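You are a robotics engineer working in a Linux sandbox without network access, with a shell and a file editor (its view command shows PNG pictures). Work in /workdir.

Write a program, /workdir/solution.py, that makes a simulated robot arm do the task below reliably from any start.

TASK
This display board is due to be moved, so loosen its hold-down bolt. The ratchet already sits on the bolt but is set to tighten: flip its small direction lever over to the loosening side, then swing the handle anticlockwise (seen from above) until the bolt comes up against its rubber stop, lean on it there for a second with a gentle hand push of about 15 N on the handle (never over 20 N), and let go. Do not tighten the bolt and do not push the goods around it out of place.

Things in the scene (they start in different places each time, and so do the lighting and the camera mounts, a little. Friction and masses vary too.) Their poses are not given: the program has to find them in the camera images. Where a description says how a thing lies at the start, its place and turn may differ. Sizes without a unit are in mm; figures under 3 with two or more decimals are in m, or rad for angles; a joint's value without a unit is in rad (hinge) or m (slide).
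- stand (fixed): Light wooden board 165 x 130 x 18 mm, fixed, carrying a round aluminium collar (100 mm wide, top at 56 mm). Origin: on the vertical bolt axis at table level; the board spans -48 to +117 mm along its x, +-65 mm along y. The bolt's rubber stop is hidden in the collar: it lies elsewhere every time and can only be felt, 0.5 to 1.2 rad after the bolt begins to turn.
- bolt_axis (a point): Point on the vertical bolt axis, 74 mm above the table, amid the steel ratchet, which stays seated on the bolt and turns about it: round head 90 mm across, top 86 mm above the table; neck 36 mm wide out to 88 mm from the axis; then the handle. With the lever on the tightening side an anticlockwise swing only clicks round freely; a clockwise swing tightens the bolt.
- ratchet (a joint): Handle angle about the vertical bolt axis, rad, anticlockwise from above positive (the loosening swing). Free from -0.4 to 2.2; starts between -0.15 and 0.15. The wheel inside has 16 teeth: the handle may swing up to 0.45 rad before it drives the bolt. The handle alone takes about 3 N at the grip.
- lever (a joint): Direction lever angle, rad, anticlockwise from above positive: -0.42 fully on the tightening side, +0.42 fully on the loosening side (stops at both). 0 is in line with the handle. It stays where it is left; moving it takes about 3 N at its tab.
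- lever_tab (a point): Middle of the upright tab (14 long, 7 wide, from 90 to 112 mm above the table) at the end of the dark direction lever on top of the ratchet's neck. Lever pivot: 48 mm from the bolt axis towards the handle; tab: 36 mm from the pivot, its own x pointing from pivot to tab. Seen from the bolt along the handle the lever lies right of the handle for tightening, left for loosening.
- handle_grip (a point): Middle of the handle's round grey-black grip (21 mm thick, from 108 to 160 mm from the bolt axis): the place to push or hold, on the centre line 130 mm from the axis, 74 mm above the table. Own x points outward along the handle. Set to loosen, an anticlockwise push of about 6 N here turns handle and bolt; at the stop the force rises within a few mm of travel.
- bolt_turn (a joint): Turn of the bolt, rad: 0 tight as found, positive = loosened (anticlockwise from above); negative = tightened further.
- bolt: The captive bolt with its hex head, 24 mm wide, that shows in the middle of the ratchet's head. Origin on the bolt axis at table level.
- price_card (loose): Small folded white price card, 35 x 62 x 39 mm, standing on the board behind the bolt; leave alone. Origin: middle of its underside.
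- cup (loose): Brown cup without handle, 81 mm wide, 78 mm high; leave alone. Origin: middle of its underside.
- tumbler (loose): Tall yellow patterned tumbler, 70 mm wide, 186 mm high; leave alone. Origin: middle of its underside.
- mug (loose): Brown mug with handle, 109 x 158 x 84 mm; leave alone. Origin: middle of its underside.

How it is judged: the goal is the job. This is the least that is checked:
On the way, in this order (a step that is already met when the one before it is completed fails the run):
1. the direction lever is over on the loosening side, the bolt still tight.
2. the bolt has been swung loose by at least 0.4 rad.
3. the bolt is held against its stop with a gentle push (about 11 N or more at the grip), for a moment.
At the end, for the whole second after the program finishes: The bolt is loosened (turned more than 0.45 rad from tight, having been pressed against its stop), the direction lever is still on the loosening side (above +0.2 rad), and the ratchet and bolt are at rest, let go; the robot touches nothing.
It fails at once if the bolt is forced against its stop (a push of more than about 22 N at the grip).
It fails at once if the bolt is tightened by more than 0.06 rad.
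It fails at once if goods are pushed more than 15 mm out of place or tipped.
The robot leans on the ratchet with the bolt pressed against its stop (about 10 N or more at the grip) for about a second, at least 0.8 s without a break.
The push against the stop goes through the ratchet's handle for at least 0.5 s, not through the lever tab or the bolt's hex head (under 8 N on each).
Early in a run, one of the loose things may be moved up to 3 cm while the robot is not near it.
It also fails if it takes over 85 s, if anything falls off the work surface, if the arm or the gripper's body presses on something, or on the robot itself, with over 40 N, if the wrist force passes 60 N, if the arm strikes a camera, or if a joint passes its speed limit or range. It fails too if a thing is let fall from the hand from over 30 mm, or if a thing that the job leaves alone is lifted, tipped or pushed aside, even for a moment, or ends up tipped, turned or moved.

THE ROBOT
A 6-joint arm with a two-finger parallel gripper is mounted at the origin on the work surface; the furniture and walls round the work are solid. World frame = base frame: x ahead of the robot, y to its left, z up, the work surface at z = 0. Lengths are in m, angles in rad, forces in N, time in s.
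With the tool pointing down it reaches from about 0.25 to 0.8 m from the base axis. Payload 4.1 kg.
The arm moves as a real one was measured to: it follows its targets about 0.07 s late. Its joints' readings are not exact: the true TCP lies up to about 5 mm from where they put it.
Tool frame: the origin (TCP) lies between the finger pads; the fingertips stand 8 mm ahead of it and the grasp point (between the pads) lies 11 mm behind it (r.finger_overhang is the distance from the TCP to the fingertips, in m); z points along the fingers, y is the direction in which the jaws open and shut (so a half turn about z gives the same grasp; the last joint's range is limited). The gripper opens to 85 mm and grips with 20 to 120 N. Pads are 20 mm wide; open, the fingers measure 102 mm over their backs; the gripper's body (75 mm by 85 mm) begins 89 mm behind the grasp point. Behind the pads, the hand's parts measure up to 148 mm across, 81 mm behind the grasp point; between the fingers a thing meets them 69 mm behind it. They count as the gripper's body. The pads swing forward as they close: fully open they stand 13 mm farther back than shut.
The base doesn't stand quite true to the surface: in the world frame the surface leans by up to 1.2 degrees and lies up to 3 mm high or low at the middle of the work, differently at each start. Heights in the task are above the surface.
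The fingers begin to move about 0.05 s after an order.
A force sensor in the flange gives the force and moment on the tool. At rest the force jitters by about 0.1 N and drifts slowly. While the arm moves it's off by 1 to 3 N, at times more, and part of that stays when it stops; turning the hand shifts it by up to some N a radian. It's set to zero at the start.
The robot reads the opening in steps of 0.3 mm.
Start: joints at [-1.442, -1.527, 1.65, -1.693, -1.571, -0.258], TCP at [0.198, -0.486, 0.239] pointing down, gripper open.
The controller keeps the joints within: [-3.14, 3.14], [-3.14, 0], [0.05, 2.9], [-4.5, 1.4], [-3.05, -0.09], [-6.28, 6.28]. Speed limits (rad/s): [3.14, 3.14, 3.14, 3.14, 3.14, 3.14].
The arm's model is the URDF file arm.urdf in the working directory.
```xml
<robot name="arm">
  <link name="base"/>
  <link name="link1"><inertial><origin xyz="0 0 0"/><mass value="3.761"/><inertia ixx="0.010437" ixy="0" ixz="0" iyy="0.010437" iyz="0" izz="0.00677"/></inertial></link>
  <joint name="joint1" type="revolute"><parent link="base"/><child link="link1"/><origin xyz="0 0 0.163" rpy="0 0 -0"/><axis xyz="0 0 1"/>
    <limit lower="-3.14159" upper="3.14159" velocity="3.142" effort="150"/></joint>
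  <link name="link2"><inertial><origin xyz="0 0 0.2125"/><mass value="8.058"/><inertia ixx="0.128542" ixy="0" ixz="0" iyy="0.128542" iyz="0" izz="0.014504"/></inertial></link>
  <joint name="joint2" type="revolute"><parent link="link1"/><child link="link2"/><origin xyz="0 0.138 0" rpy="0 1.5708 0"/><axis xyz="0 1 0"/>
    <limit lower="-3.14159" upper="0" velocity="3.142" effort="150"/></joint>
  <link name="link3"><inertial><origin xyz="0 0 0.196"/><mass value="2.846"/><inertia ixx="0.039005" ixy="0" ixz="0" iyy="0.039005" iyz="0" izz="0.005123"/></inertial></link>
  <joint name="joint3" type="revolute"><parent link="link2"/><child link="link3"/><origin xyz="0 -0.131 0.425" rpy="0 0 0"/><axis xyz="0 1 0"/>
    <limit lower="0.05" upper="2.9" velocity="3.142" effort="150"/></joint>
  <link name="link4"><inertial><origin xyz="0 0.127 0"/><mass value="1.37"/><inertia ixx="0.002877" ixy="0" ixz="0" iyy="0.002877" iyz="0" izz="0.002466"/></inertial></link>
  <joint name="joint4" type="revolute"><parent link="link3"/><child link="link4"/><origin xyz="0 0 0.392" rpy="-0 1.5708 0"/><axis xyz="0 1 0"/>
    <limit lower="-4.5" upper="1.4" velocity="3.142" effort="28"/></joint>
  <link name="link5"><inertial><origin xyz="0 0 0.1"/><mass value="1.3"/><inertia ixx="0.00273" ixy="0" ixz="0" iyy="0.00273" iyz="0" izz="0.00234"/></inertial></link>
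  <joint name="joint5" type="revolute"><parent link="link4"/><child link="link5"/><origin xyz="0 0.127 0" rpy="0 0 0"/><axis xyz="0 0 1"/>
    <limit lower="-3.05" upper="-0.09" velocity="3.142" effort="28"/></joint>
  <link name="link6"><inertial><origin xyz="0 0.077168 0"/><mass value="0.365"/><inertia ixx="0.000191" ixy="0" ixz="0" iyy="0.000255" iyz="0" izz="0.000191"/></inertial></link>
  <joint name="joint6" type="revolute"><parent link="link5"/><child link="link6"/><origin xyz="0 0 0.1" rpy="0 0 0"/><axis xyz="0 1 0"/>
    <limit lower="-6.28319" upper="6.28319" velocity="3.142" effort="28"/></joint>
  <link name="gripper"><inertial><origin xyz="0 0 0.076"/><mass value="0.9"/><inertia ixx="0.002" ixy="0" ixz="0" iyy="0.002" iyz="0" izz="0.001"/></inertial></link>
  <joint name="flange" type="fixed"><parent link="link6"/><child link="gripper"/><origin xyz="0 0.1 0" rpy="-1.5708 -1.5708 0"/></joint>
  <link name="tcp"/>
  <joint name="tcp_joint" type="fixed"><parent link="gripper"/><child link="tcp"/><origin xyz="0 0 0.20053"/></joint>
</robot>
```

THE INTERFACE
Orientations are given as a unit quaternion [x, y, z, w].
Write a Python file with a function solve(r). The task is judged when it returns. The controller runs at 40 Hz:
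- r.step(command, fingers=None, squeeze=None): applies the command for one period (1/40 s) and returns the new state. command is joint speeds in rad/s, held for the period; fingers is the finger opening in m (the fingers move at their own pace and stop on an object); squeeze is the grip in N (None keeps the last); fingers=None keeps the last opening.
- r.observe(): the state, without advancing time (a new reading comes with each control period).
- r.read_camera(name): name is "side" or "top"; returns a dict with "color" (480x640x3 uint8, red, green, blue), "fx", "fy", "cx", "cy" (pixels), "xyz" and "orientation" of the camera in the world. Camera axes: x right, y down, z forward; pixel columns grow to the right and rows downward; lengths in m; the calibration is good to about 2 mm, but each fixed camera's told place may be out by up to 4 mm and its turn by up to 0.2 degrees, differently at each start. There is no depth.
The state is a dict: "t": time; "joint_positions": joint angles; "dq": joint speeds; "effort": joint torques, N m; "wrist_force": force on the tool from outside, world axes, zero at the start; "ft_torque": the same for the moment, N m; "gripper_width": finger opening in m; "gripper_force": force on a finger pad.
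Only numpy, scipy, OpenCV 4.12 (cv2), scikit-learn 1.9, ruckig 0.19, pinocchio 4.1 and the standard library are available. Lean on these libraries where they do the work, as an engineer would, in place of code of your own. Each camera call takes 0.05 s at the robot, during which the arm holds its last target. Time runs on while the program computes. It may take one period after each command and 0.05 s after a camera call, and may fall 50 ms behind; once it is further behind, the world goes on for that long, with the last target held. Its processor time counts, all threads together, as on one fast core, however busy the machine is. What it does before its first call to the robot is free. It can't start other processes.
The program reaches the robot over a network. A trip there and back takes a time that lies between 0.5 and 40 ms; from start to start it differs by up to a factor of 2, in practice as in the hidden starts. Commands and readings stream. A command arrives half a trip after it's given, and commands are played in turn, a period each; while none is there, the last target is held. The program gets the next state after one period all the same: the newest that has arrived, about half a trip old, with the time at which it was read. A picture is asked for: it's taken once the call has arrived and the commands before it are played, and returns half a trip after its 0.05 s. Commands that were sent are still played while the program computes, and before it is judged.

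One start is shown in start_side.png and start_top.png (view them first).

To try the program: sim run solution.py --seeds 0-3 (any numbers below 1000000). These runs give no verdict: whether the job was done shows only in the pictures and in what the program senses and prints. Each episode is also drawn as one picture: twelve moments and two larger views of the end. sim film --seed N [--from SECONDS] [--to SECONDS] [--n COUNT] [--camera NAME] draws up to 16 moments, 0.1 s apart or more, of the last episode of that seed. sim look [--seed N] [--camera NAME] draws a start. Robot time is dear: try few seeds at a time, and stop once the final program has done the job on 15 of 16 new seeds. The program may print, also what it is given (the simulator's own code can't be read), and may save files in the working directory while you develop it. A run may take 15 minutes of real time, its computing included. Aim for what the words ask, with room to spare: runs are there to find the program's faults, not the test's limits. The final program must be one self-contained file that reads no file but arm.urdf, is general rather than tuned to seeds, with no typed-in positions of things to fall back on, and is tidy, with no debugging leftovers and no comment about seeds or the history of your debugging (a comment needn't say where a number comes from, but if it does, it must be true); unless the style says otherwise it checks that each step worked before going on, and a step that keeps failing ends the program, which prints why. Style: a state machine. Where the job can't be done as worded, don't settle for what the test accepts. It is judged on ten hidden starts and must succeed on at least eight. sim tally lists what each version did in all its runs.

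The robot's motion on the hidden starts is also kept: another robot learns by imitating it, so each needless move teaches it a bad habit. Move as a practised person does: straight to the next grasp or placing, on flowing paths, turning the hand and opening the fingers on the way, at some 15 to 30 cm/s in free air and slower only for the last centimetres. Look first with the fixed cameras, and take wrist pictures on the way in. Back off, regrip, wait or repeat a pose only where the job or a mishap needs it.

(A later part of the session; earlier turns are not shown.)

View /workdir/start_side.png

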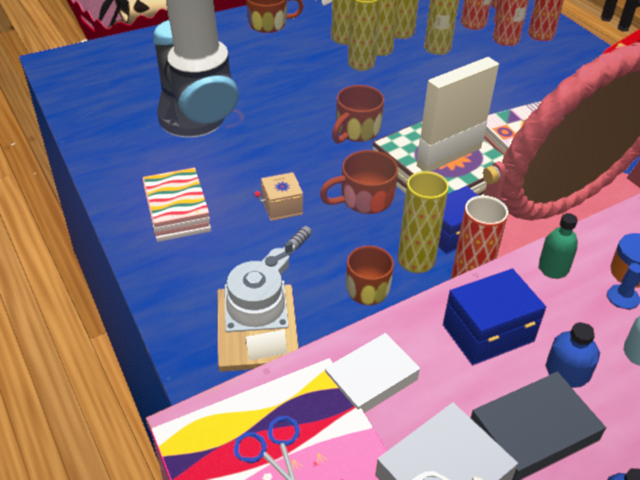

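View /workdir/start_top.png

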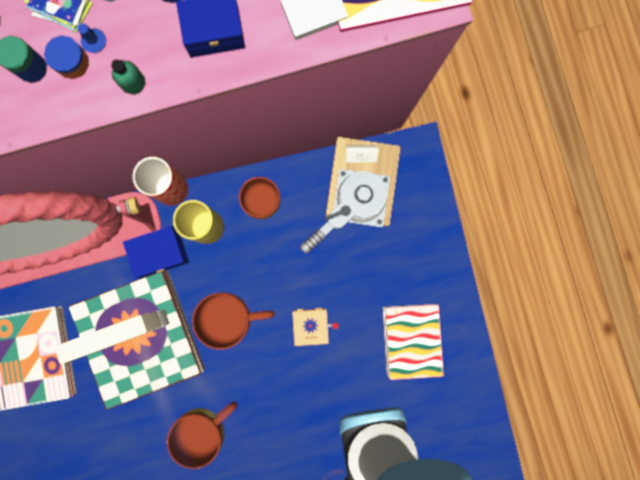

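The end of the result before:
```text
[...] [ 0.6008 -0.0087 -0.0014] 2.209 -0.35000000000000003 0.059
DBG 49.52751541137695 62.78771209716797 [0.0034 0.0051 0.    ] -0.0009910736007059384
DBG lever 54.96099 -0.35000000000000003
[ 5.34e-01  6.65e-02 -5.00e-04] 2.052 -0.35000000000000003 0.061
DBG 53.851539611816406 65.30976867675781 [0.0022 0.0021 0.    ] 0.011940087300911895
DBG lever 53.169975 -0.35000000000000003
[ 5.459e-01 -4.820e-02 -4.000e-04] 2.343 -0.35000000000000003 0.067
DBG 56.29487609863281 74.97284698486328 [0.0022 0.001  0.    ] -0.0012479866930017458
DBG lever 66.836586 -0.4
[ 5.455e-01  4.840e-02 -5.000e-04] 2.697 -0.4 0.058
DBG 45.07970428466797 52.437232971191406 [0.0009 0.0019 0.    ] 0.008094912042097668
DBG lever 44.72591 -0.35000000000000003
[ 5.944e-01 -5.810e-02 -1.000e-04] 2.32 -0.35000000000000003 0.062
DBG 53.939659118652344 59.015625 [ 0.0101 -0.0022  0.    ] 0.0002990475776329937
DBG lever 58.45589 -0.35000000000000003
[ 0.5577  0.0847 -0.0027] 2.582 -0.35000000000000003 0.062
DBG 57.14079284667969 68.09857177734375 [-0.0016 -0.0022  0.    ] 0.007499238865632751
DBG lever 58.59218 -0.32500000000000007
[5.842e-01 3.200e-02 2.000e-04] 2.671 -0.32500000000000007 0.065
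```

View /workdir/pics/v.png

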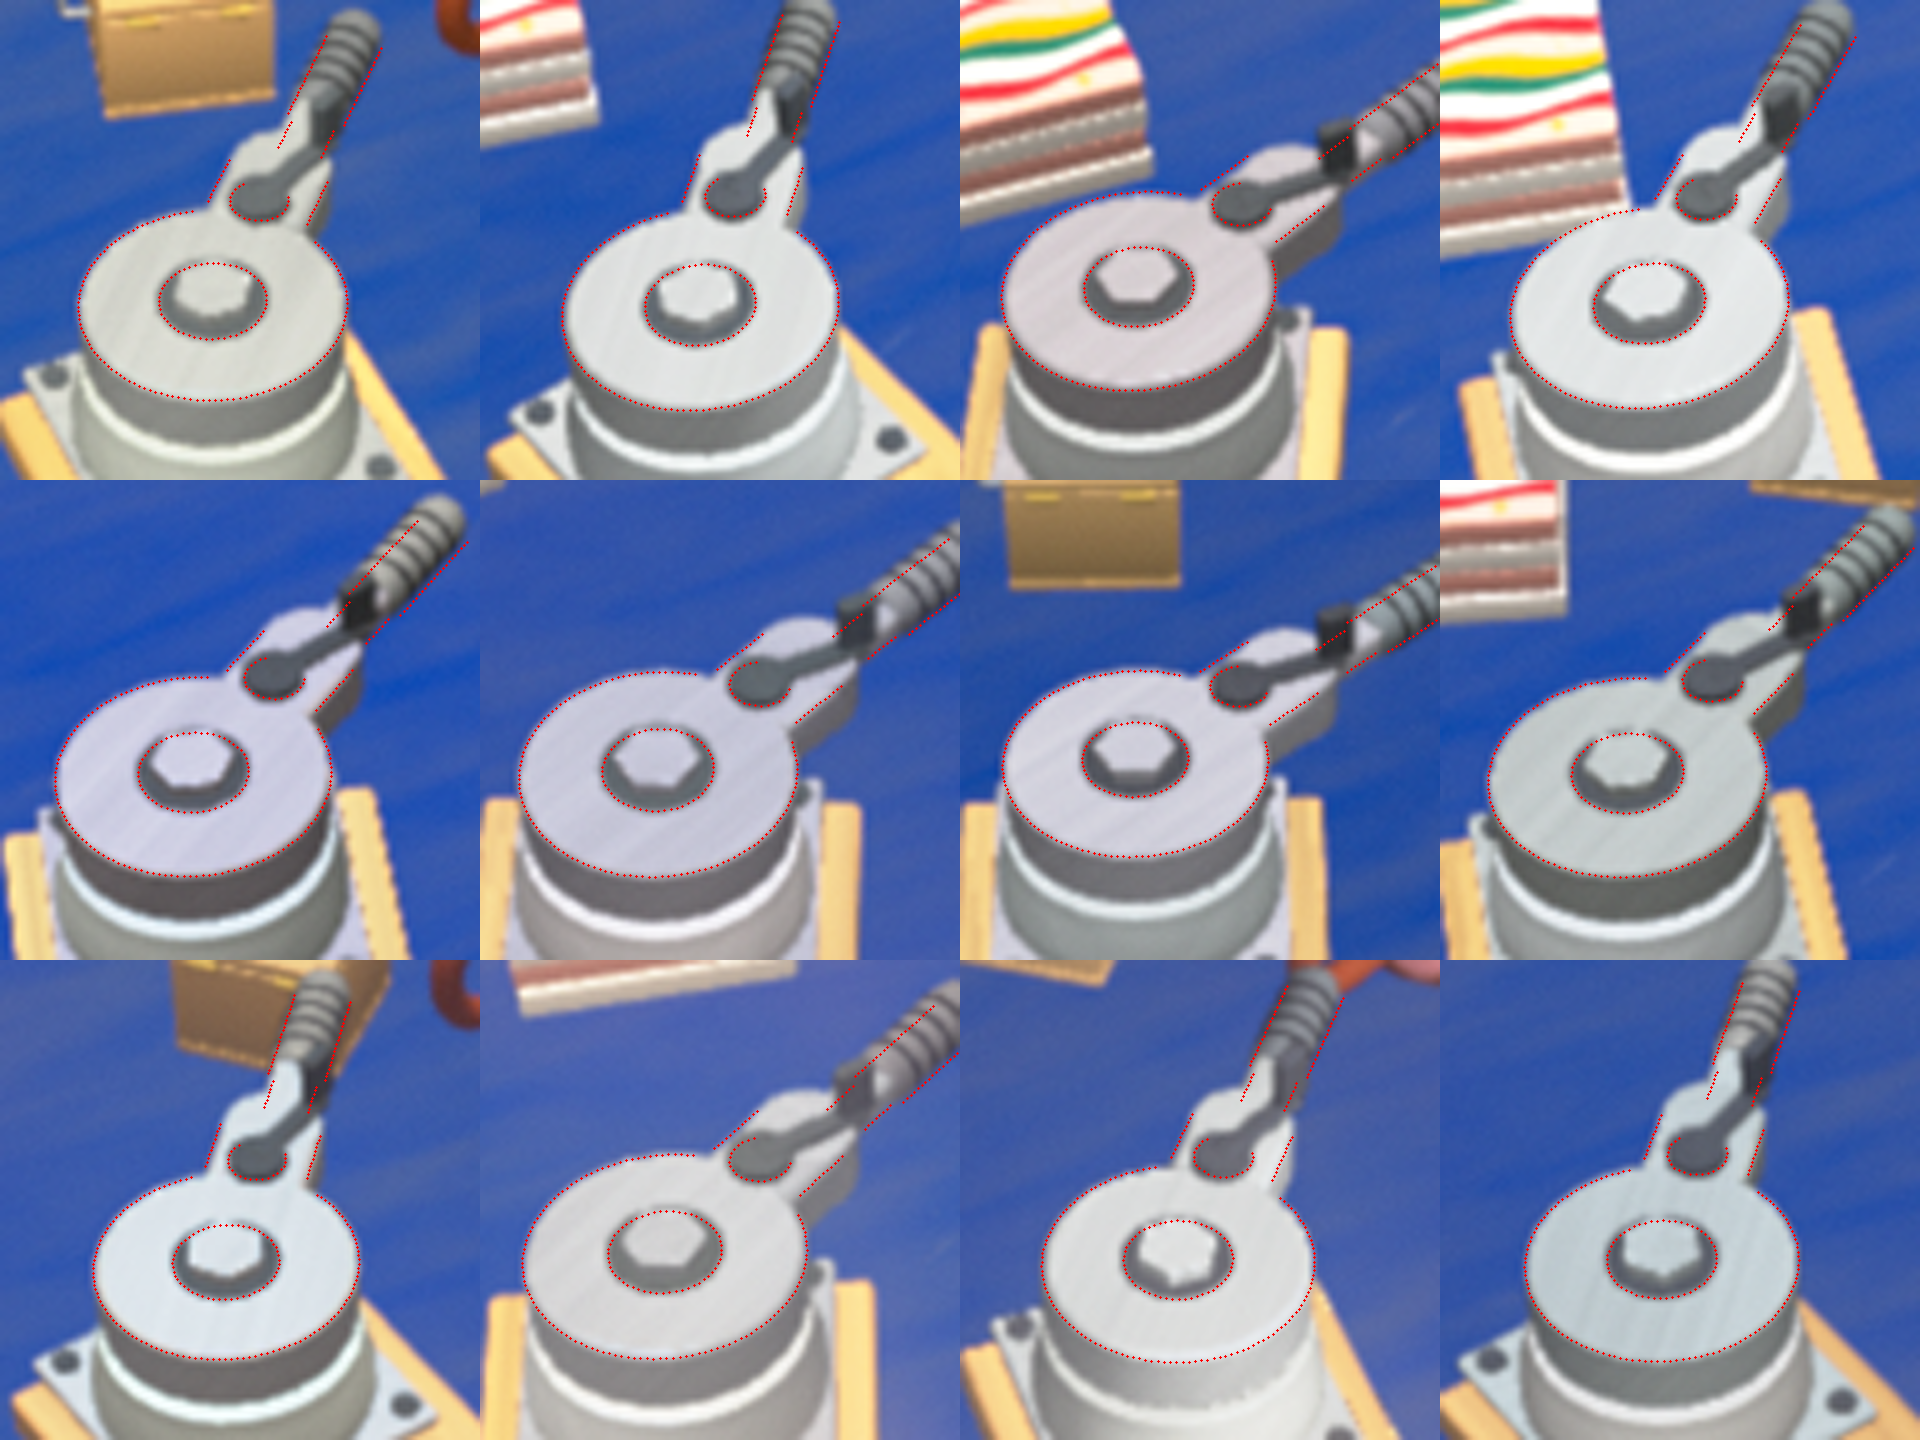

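```bash
cd /workdir; python - <<'E'
s=open('solution.py').read()
s=s.replace("MIN_CONTRAST=15\n","")
s=s.replace("PIVOT_U, PIVOT_RADIUS, LEVER_TOP = 0.048, 0.010, 0.090","PIVOT_U, PIVOT_RADIUS, LEVER_Z = 0.048, 0.010, 0.0885").replace("LEVER_TOP","LEVER_Z")
s=s.replace("#PARAMS\n",'''
# The shut fingers: half sizes along the tool's x and y
PAD_HALF_WIDTH, PADS_HALF_THICKNESS = 0.010, 0.0085

MIN_CONTRAST = 20.0                          # grey levels across the model's edges
LEVER_TIP_Z, HANDLE_TIP_Z = 0.099, 0.064     # fingertip heights for the two pushes
GAP = 0.013                                  # left for errors of place when coming down
LEAN_FORCE = 15.0

''')
s+='''
# ---------------------------------------------------------------- moving

class Arm:
    """Streams fingertip poses to the robot and reports the force it exerts."""

    def __init__(self, robot):
        self.model = pin.buildModelFromUrdf("arm.urdf")
        self.data = self.model.createData()
        tcp = self.model.frames[self.model.getFrameId("tcp")]
        ahead = tcp.placement * pin.SE3(np.eye(3), robot.finger_overhang * UP)
        self.frame = self.model.addFrame(pin.Frame("tip", tcp.parentJoint, ahead, pin.FrameType.OP_FRAME))
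        self.data = self.model.createData()
        self.robot = robot
        self.state = robot.observe()
        self.q = np.array(self.state["joint_positions"])
        pose = self.pose_at(self.q)
        self.target, self.rotation = pose.translation, pose.rotation
        self.forces = [np.zeros(3)]
        self.zero = np.zeros(3)

    def pose_at(self, q):
        pin.framesForwardKinematics(self.model, self.data, q)
        return self.data.oMf[self.frame].copy()

    @property
    def tip(self):
        return self.pose_at(np.array(self.state["joint_positions"])).translation

    def push(self, periods=1):
        """Force of the hand on its surroundings, averaged over the last periods."""
        return self.zero - np.mean(self.forces[-periods:], axis=0)

    def tare(self, periods):
        self.zero = np.mean(self.forces[-periods:], axis=0)

    def step(self, target, rotation=None):
        rotation = self.rotation if rotation is None else rotation
        q = self.q
        for _ in range(3):
            pose = self.pose_at(q)
            error = np.r_[target - pose.translation, pin.log3(rotation @ pose.rotation.T)]
            jacobian = pin.computeFrameJacobian(self.model, self.data, q, self.frame, pin.LOCAL_WORLD_ALIGNED)
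            q = q + np.linalg.solve(jacobian, error)
        speeds = (q - self.q) / DT
        if np.abs(speeds).max() > 2.5:
            raise StepFailed("the path cannot be followed within the joint speed limits")
        self.state = self.robot.step(speeds, fingers=0.0, squeeze=60)
        self.q, self.target, self.rotation = q, target, rotation
        self.forces.append(np.array(self.state["wrist_force"]))

    def rest(self, duration):
        for _ in range(round(duration / DT)):
            self.step(self.target)

    def glide(self, corners, speed, acceleration=0.6, rotation=None):
        """Move on a smooth curve that rounds off the corners and ends at the last one."""
        points = np.vstack([self.target, corners])
        degree = min(3, len(points) - 1)
        knots = np.r_[[0] * degree, np.linspace(0, 1, len(points) - degree + 1), [1] * degree]
        curve = BSpline(knots, points, degree)(np.linspace(0, 1, 400))
        lengths = np.r_[0, np.cumsum(np.linalg.norm(np.diff(curve, axis=0), axis=1))]
        request, timing = ruckig.InputParameter(1), ruckig.Trajectory(1)
        request.target_position = [lengths[-1]]
        request.max_velocity, request.max_acceleration, request.max_jerk = [speed], [acceleration], [3.0]
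        ruckig.Ruckig(1).calculate(request, timing)
        start = self.rotation
        turn = np.zeros(3) if rotation is None else pin.log3(rotation @ start.T)
        for t in np.arange(DT, timing.duration + DT, DT):
            length = timing.at_time(min(t, timing.duration))[0][0]
            share = min(1.0, length / (0.9 * lengths[-1]))
            self.step(np.array([np.interp(length, lengths, c) for c in curve.T]),
                      pin.exp3(turn * share * share * (3 - 2 * share)) @ start)


def solve(r):
    arm=Arm(r)
    top,side=Picture(r.read_camera("top")),Picture(r.read_camera("side"))
    R,S=find_ratchet(top,side)
    print(R)
    x=R.forward if R.forward@arm.rotation[:,0]>0 else -R.forward
    rot=np.column_stack([x,np.cross(-UP,x),-UP])
    v0=-0.0207-0.010-GAP
    p=R.to_world([0.081,v0,LEVER_TIP_Z])
    over=p+0.09*UP
    arm.glide([0.5*(arm.target+over)+0.01*UP,over,p+0.04*UP,p],0.28,rotation=rot)
    arm.rest(0.3);arm.tare(4);r.mark('flip')
    v=v0
    while v<0.005 and arm.push(2)@R.forward<7:
        v+=0.03*DT
        arm.step(R.to_world([0.081,v,LEVER_TIP_Z]))
    r.mark('tohandle')
    vh=-GRIP_RADIUS-0.010-GAP
    arm.glide(R.to_world([[0.095,v-0.02,LEVER_TIP_Z+0.003],[0.135,vh,LEVER_TIP_Z+0.003],[0.14,vh,HANDLE_TIP_Z+0.02],[0.14,vh,HANDLE_TIP_Z]]),0.15)
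    arm.rest(0.2)
    side=Picture(r.read_camera("side"))
    S=best_of(side,[replace(S,angle=S.angle+a) for a in np.arange(-.1,.3,.01)])
    print('handle moved',S.angle-R.angle,read_lever(side,S))
    arm.rest(0.2);arm.tare(4);r.mark('swing')
    def at(a): return replace(R,angle=a).to_world([0.132,-GRIP_RADIUS,HANDLE_TIP_Z])
    off=arm.target-at(R.angle-GAP/0.132); a=R.angle-GAP/0.132; held=0
    while held<1.5 and a<R.angle+1.9:
        f=arm.push()@heading(a+np.pi/2)
        sp=np.clip(0.0016*(15-f),-0.02,0.016)
        if a<R.angle+0.4 and f<10: sp=0.04
        a+=sp*DT/0.132
        arm.step(at(a)+off)
        if f>13: held+=DT
    r.mark('release');print('swing',a-R.angle)
    fw=heading(a+np.pi/2);p=arm.target
    arm.glide([p-0.015*fw,p-0.02*fw+0.02*UP,p-0.02*fw+0.08*UP],0.15)
    arm.rest(0.4)
    side=Picture(r.read_camera("side"))
    S=best_of(side,[replace(S,angle=a+d) for d in np.arange(-.3,.3,.01)])
    print('handle moved',S.angle-R.angle,read_lever(side,S))
'''
open('solution.py','w').write(s)
E
cat > dev/wrap.py <<'E'

_solve=solve
def solve(r):
    import pickle,time
    class W:
        finger_overhang=r.finger_overhang
        log=[];pics=[];marks=[]
        def observe(s): return r.observe()
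        def mark(s,n): s.marks.append((n,len(s.log)))
        def read_camera(s,n):
            c=r.read_camera(n);s.pics.append((n,len(s.log),c));return c
        def step(s,c,**k):
            st=r.step(c,**k);s.log.append((np.array(c),st));return st
    w=W()
    try: _solve(w)
    finally:
        n='data/r_%d.pkl'%int(time.time()*1000);print(n)
        pickle.dump((w.log,w.pics,w.marks),open(n,'wb'))
E
cat solution.py dev/wrap.py > dev/t.py; sim run dev/t.py --seeds 0-1; python -c "import matplotlib"
```

```text
seed 0: ran (23.34 s)
  peaks (forces smoothed over 0.04 s; joint_speed as a share of its limit): {'wrist_N': 17.27, 'joint_speed': 0.43}
  printed:
    DBG 52.82263946533203 71.6342544555664 [-0.0028  0.0032  0.    ] 0.014681006972266708
    Ratchet(origin=array([ 0.55473733, -0.06431627,  0.00093221]), angle=np.float64(2.5680502538905348))
    DBG lever 76.56407 0.4
    handle moved 0.06999999999999984 0.4
    swing 1.4391193910799114
    DBG lever 59.14958 0.5249999999999999
    handle moved 1.1891193910799114 0.5249999999999999
    data/r_1799217767315.pkl
seed 1: ran (25.78 s)
  peaks (forces smoothed over 0.04 s; joint_speed as a share of its limit): {'wrist_N': 17.2, 'joint_speed': 0.41}
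  printed:
    DBG 49.9552116394043 67.9945297241211 [ 0.0063 -0.005   0.    ] 0.008357839278098744
    Ratchet(origin=array([ 0.56632787,  0.07789951, -0.00189266]), angle=np.float64(2.578174310153101))
    DBG lever 52.745335 0.375
    handle moved 0.08000000000000007 0.375
    swing 1.7335799915886403
    DBG lever 40.057346 0.375
    handle moved 1.5935799915886406 0.375
    data/r_1799217770668.pkl
seed 0 drawn, picture: /workdir/pics/film_14_0.png
seed 1 drawn, picture: /workdir/pics/film_14_1.png
2 run
Traceback (most recent call last):
  File "<string>", line 1, in <module>
    import matplotlib
ModuleNotFoundError: No module named 'matplotlib'
```

View /workdir/pics/film_14_0.png

```bash
cd /workdir; cat > dev/plot.py <<'E'
import sys;sys.path.insert(0,'.')
from solution import *
import pickle,glob
class F:
    finger_overhang=.008
    def observe(s): return {'joint_positions':np.zeros(6)}
A=Arm(F())
def load(f):
    log,pics,marks=pickle.load(open(f,'rb'))
    R=find_ratchet(Picture(pics[0][2]),Picture(pics[1][2]));R=R[0]
    t=np.array([s['t'] for c,s in log]);q=np.array([s['joint_positions'] for c,s in log])
    qc=q[0]+np.cumsum([c for c,s in log],0)*DT
    P=np.array([A.pose_at(x).translation for x in q]);Pc=np.array([A.pose_at(x).translation for x in qc])
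    Fo=-np.array([s['wrist_force'] for c,s in log])
    return log,pics,marks,R,t,P,Pc,Fo
def panel(t,ys,lo,hi,step,marks,h=330,w=1900):
    im=np.full((h,w,3),255,np.uint8);X=lambda a:((a-t[0])/(t[-1]-t[0])*(w-1));Y=lambda a:(hi-a)/(hi-lo)*(h-1)
    for v in np.arange(lo,hi,step): cv2.line(im,(0,int(Y(v))),(w,int(Y(v))),(215,)*3);cv2.putText(im,'%g'%v,(0,int(Y(v))),0,.4,(0,0,0))
    for v in np.arange(np.ceil(t[0]),t[-1]): cv2.line(im,(int(X(v)),0),(int(X(v)),h),(215,)*3);cv2.putText(im,'%g'%v,(int(X(v)),h-3),0,.4,(0,0,0))
    for n,i in marks: cv2.putText(im,'|'+n,(int(X(t[min(i,len(t)-1)])),12),0,.45,(0,0,0))
    for y,c in zip(ys,[(0,0,255),(0,160,0),(255,0,0),(0,0,0)]): cv2.polylines(im,[np.c_[X(t),Y(y)].astype(np.int32)],False,c,1,cv2.LINE_AA)
    return im
if __name__=='__main__':
    ims=[]
    for f in sorted(glob.glob('data/r_*.pkl'))[-int(sys.argv[1]):]:
        log,pics,marks,R,t,P,Pc,Fo=load(f)
        d=P-R.origin;a=np.unwrap(np.arctan2(d[:,1],d[:,0]))+0.12
        i=[k for n,k in marks if n.lower()=='swing'][0];a[:i]=R.angle
        ft=-Fo[:,0]*np.sin(a)+Fo[:,1]*np.cos(a);fr=Fo[:,0]*np.cos(a)+Fo[:,1]*np.sin(a)
        ims.append(panel(t,[ft,fr,Fo[:,2]],-8,22,2,marks))
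        if len(sys.argv)>2: ims.append(panel(t,list(((Pc-P)*1000).T),-5,5,1,marks))
    cv2.imwrite('pics/p.png',np.vstack(ims))
E
python dev/plot.py 2 1
```

View /workdir/pics/p.png

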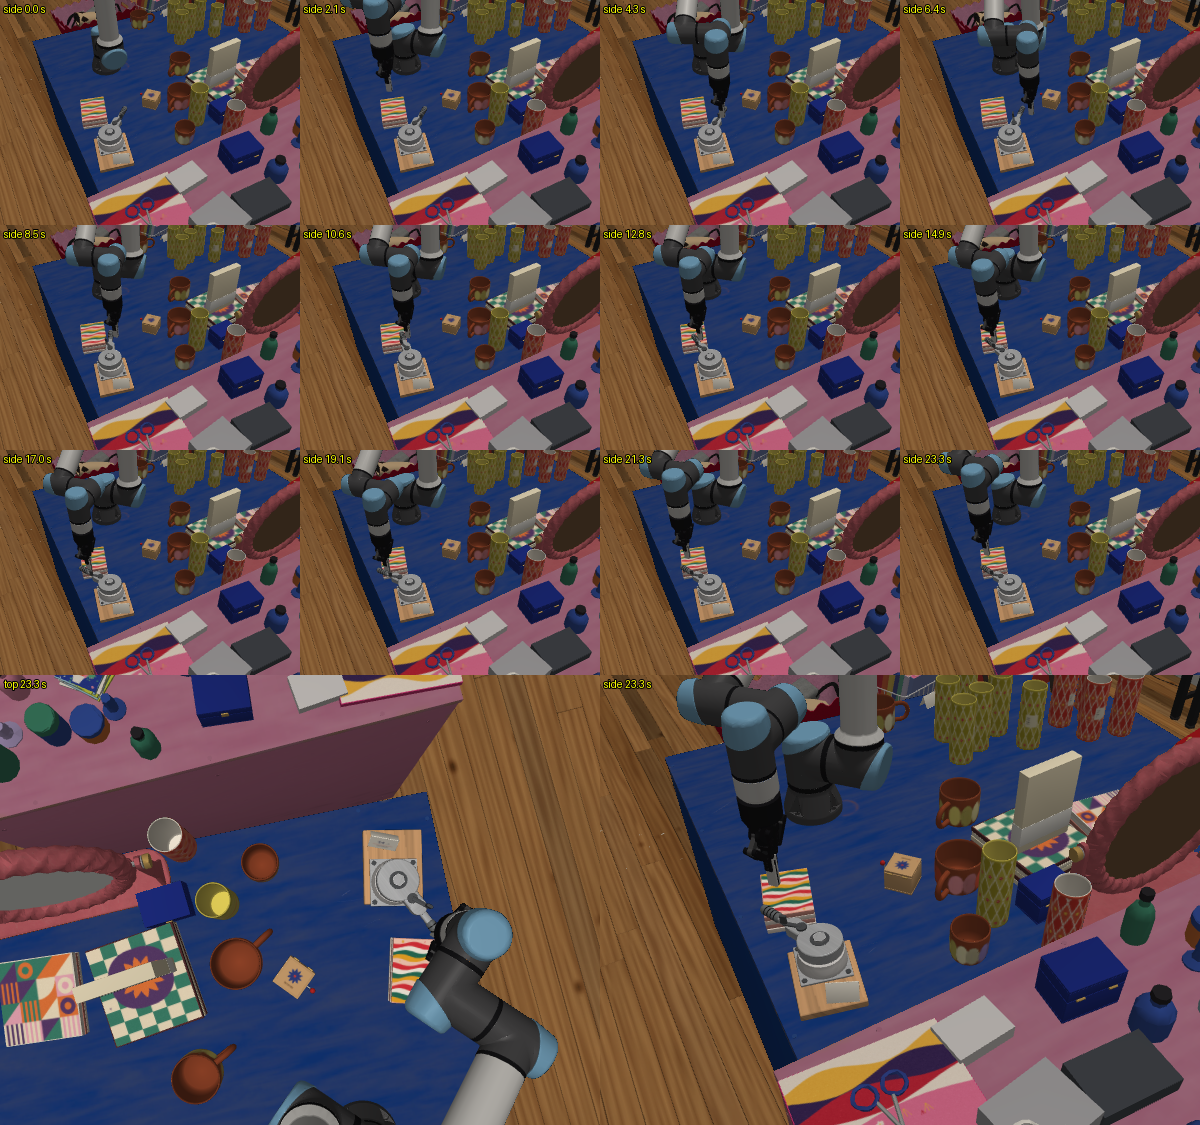

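```text
DBG 52.82263946533203 71.6342544555664 [-0.0028  0.0032  0.    ] 0.014681006972266708
DBG 49.9552116394043 67.9945297241211 [ 0.0063 -0.005   0.    ] 0.008357839278098744
```

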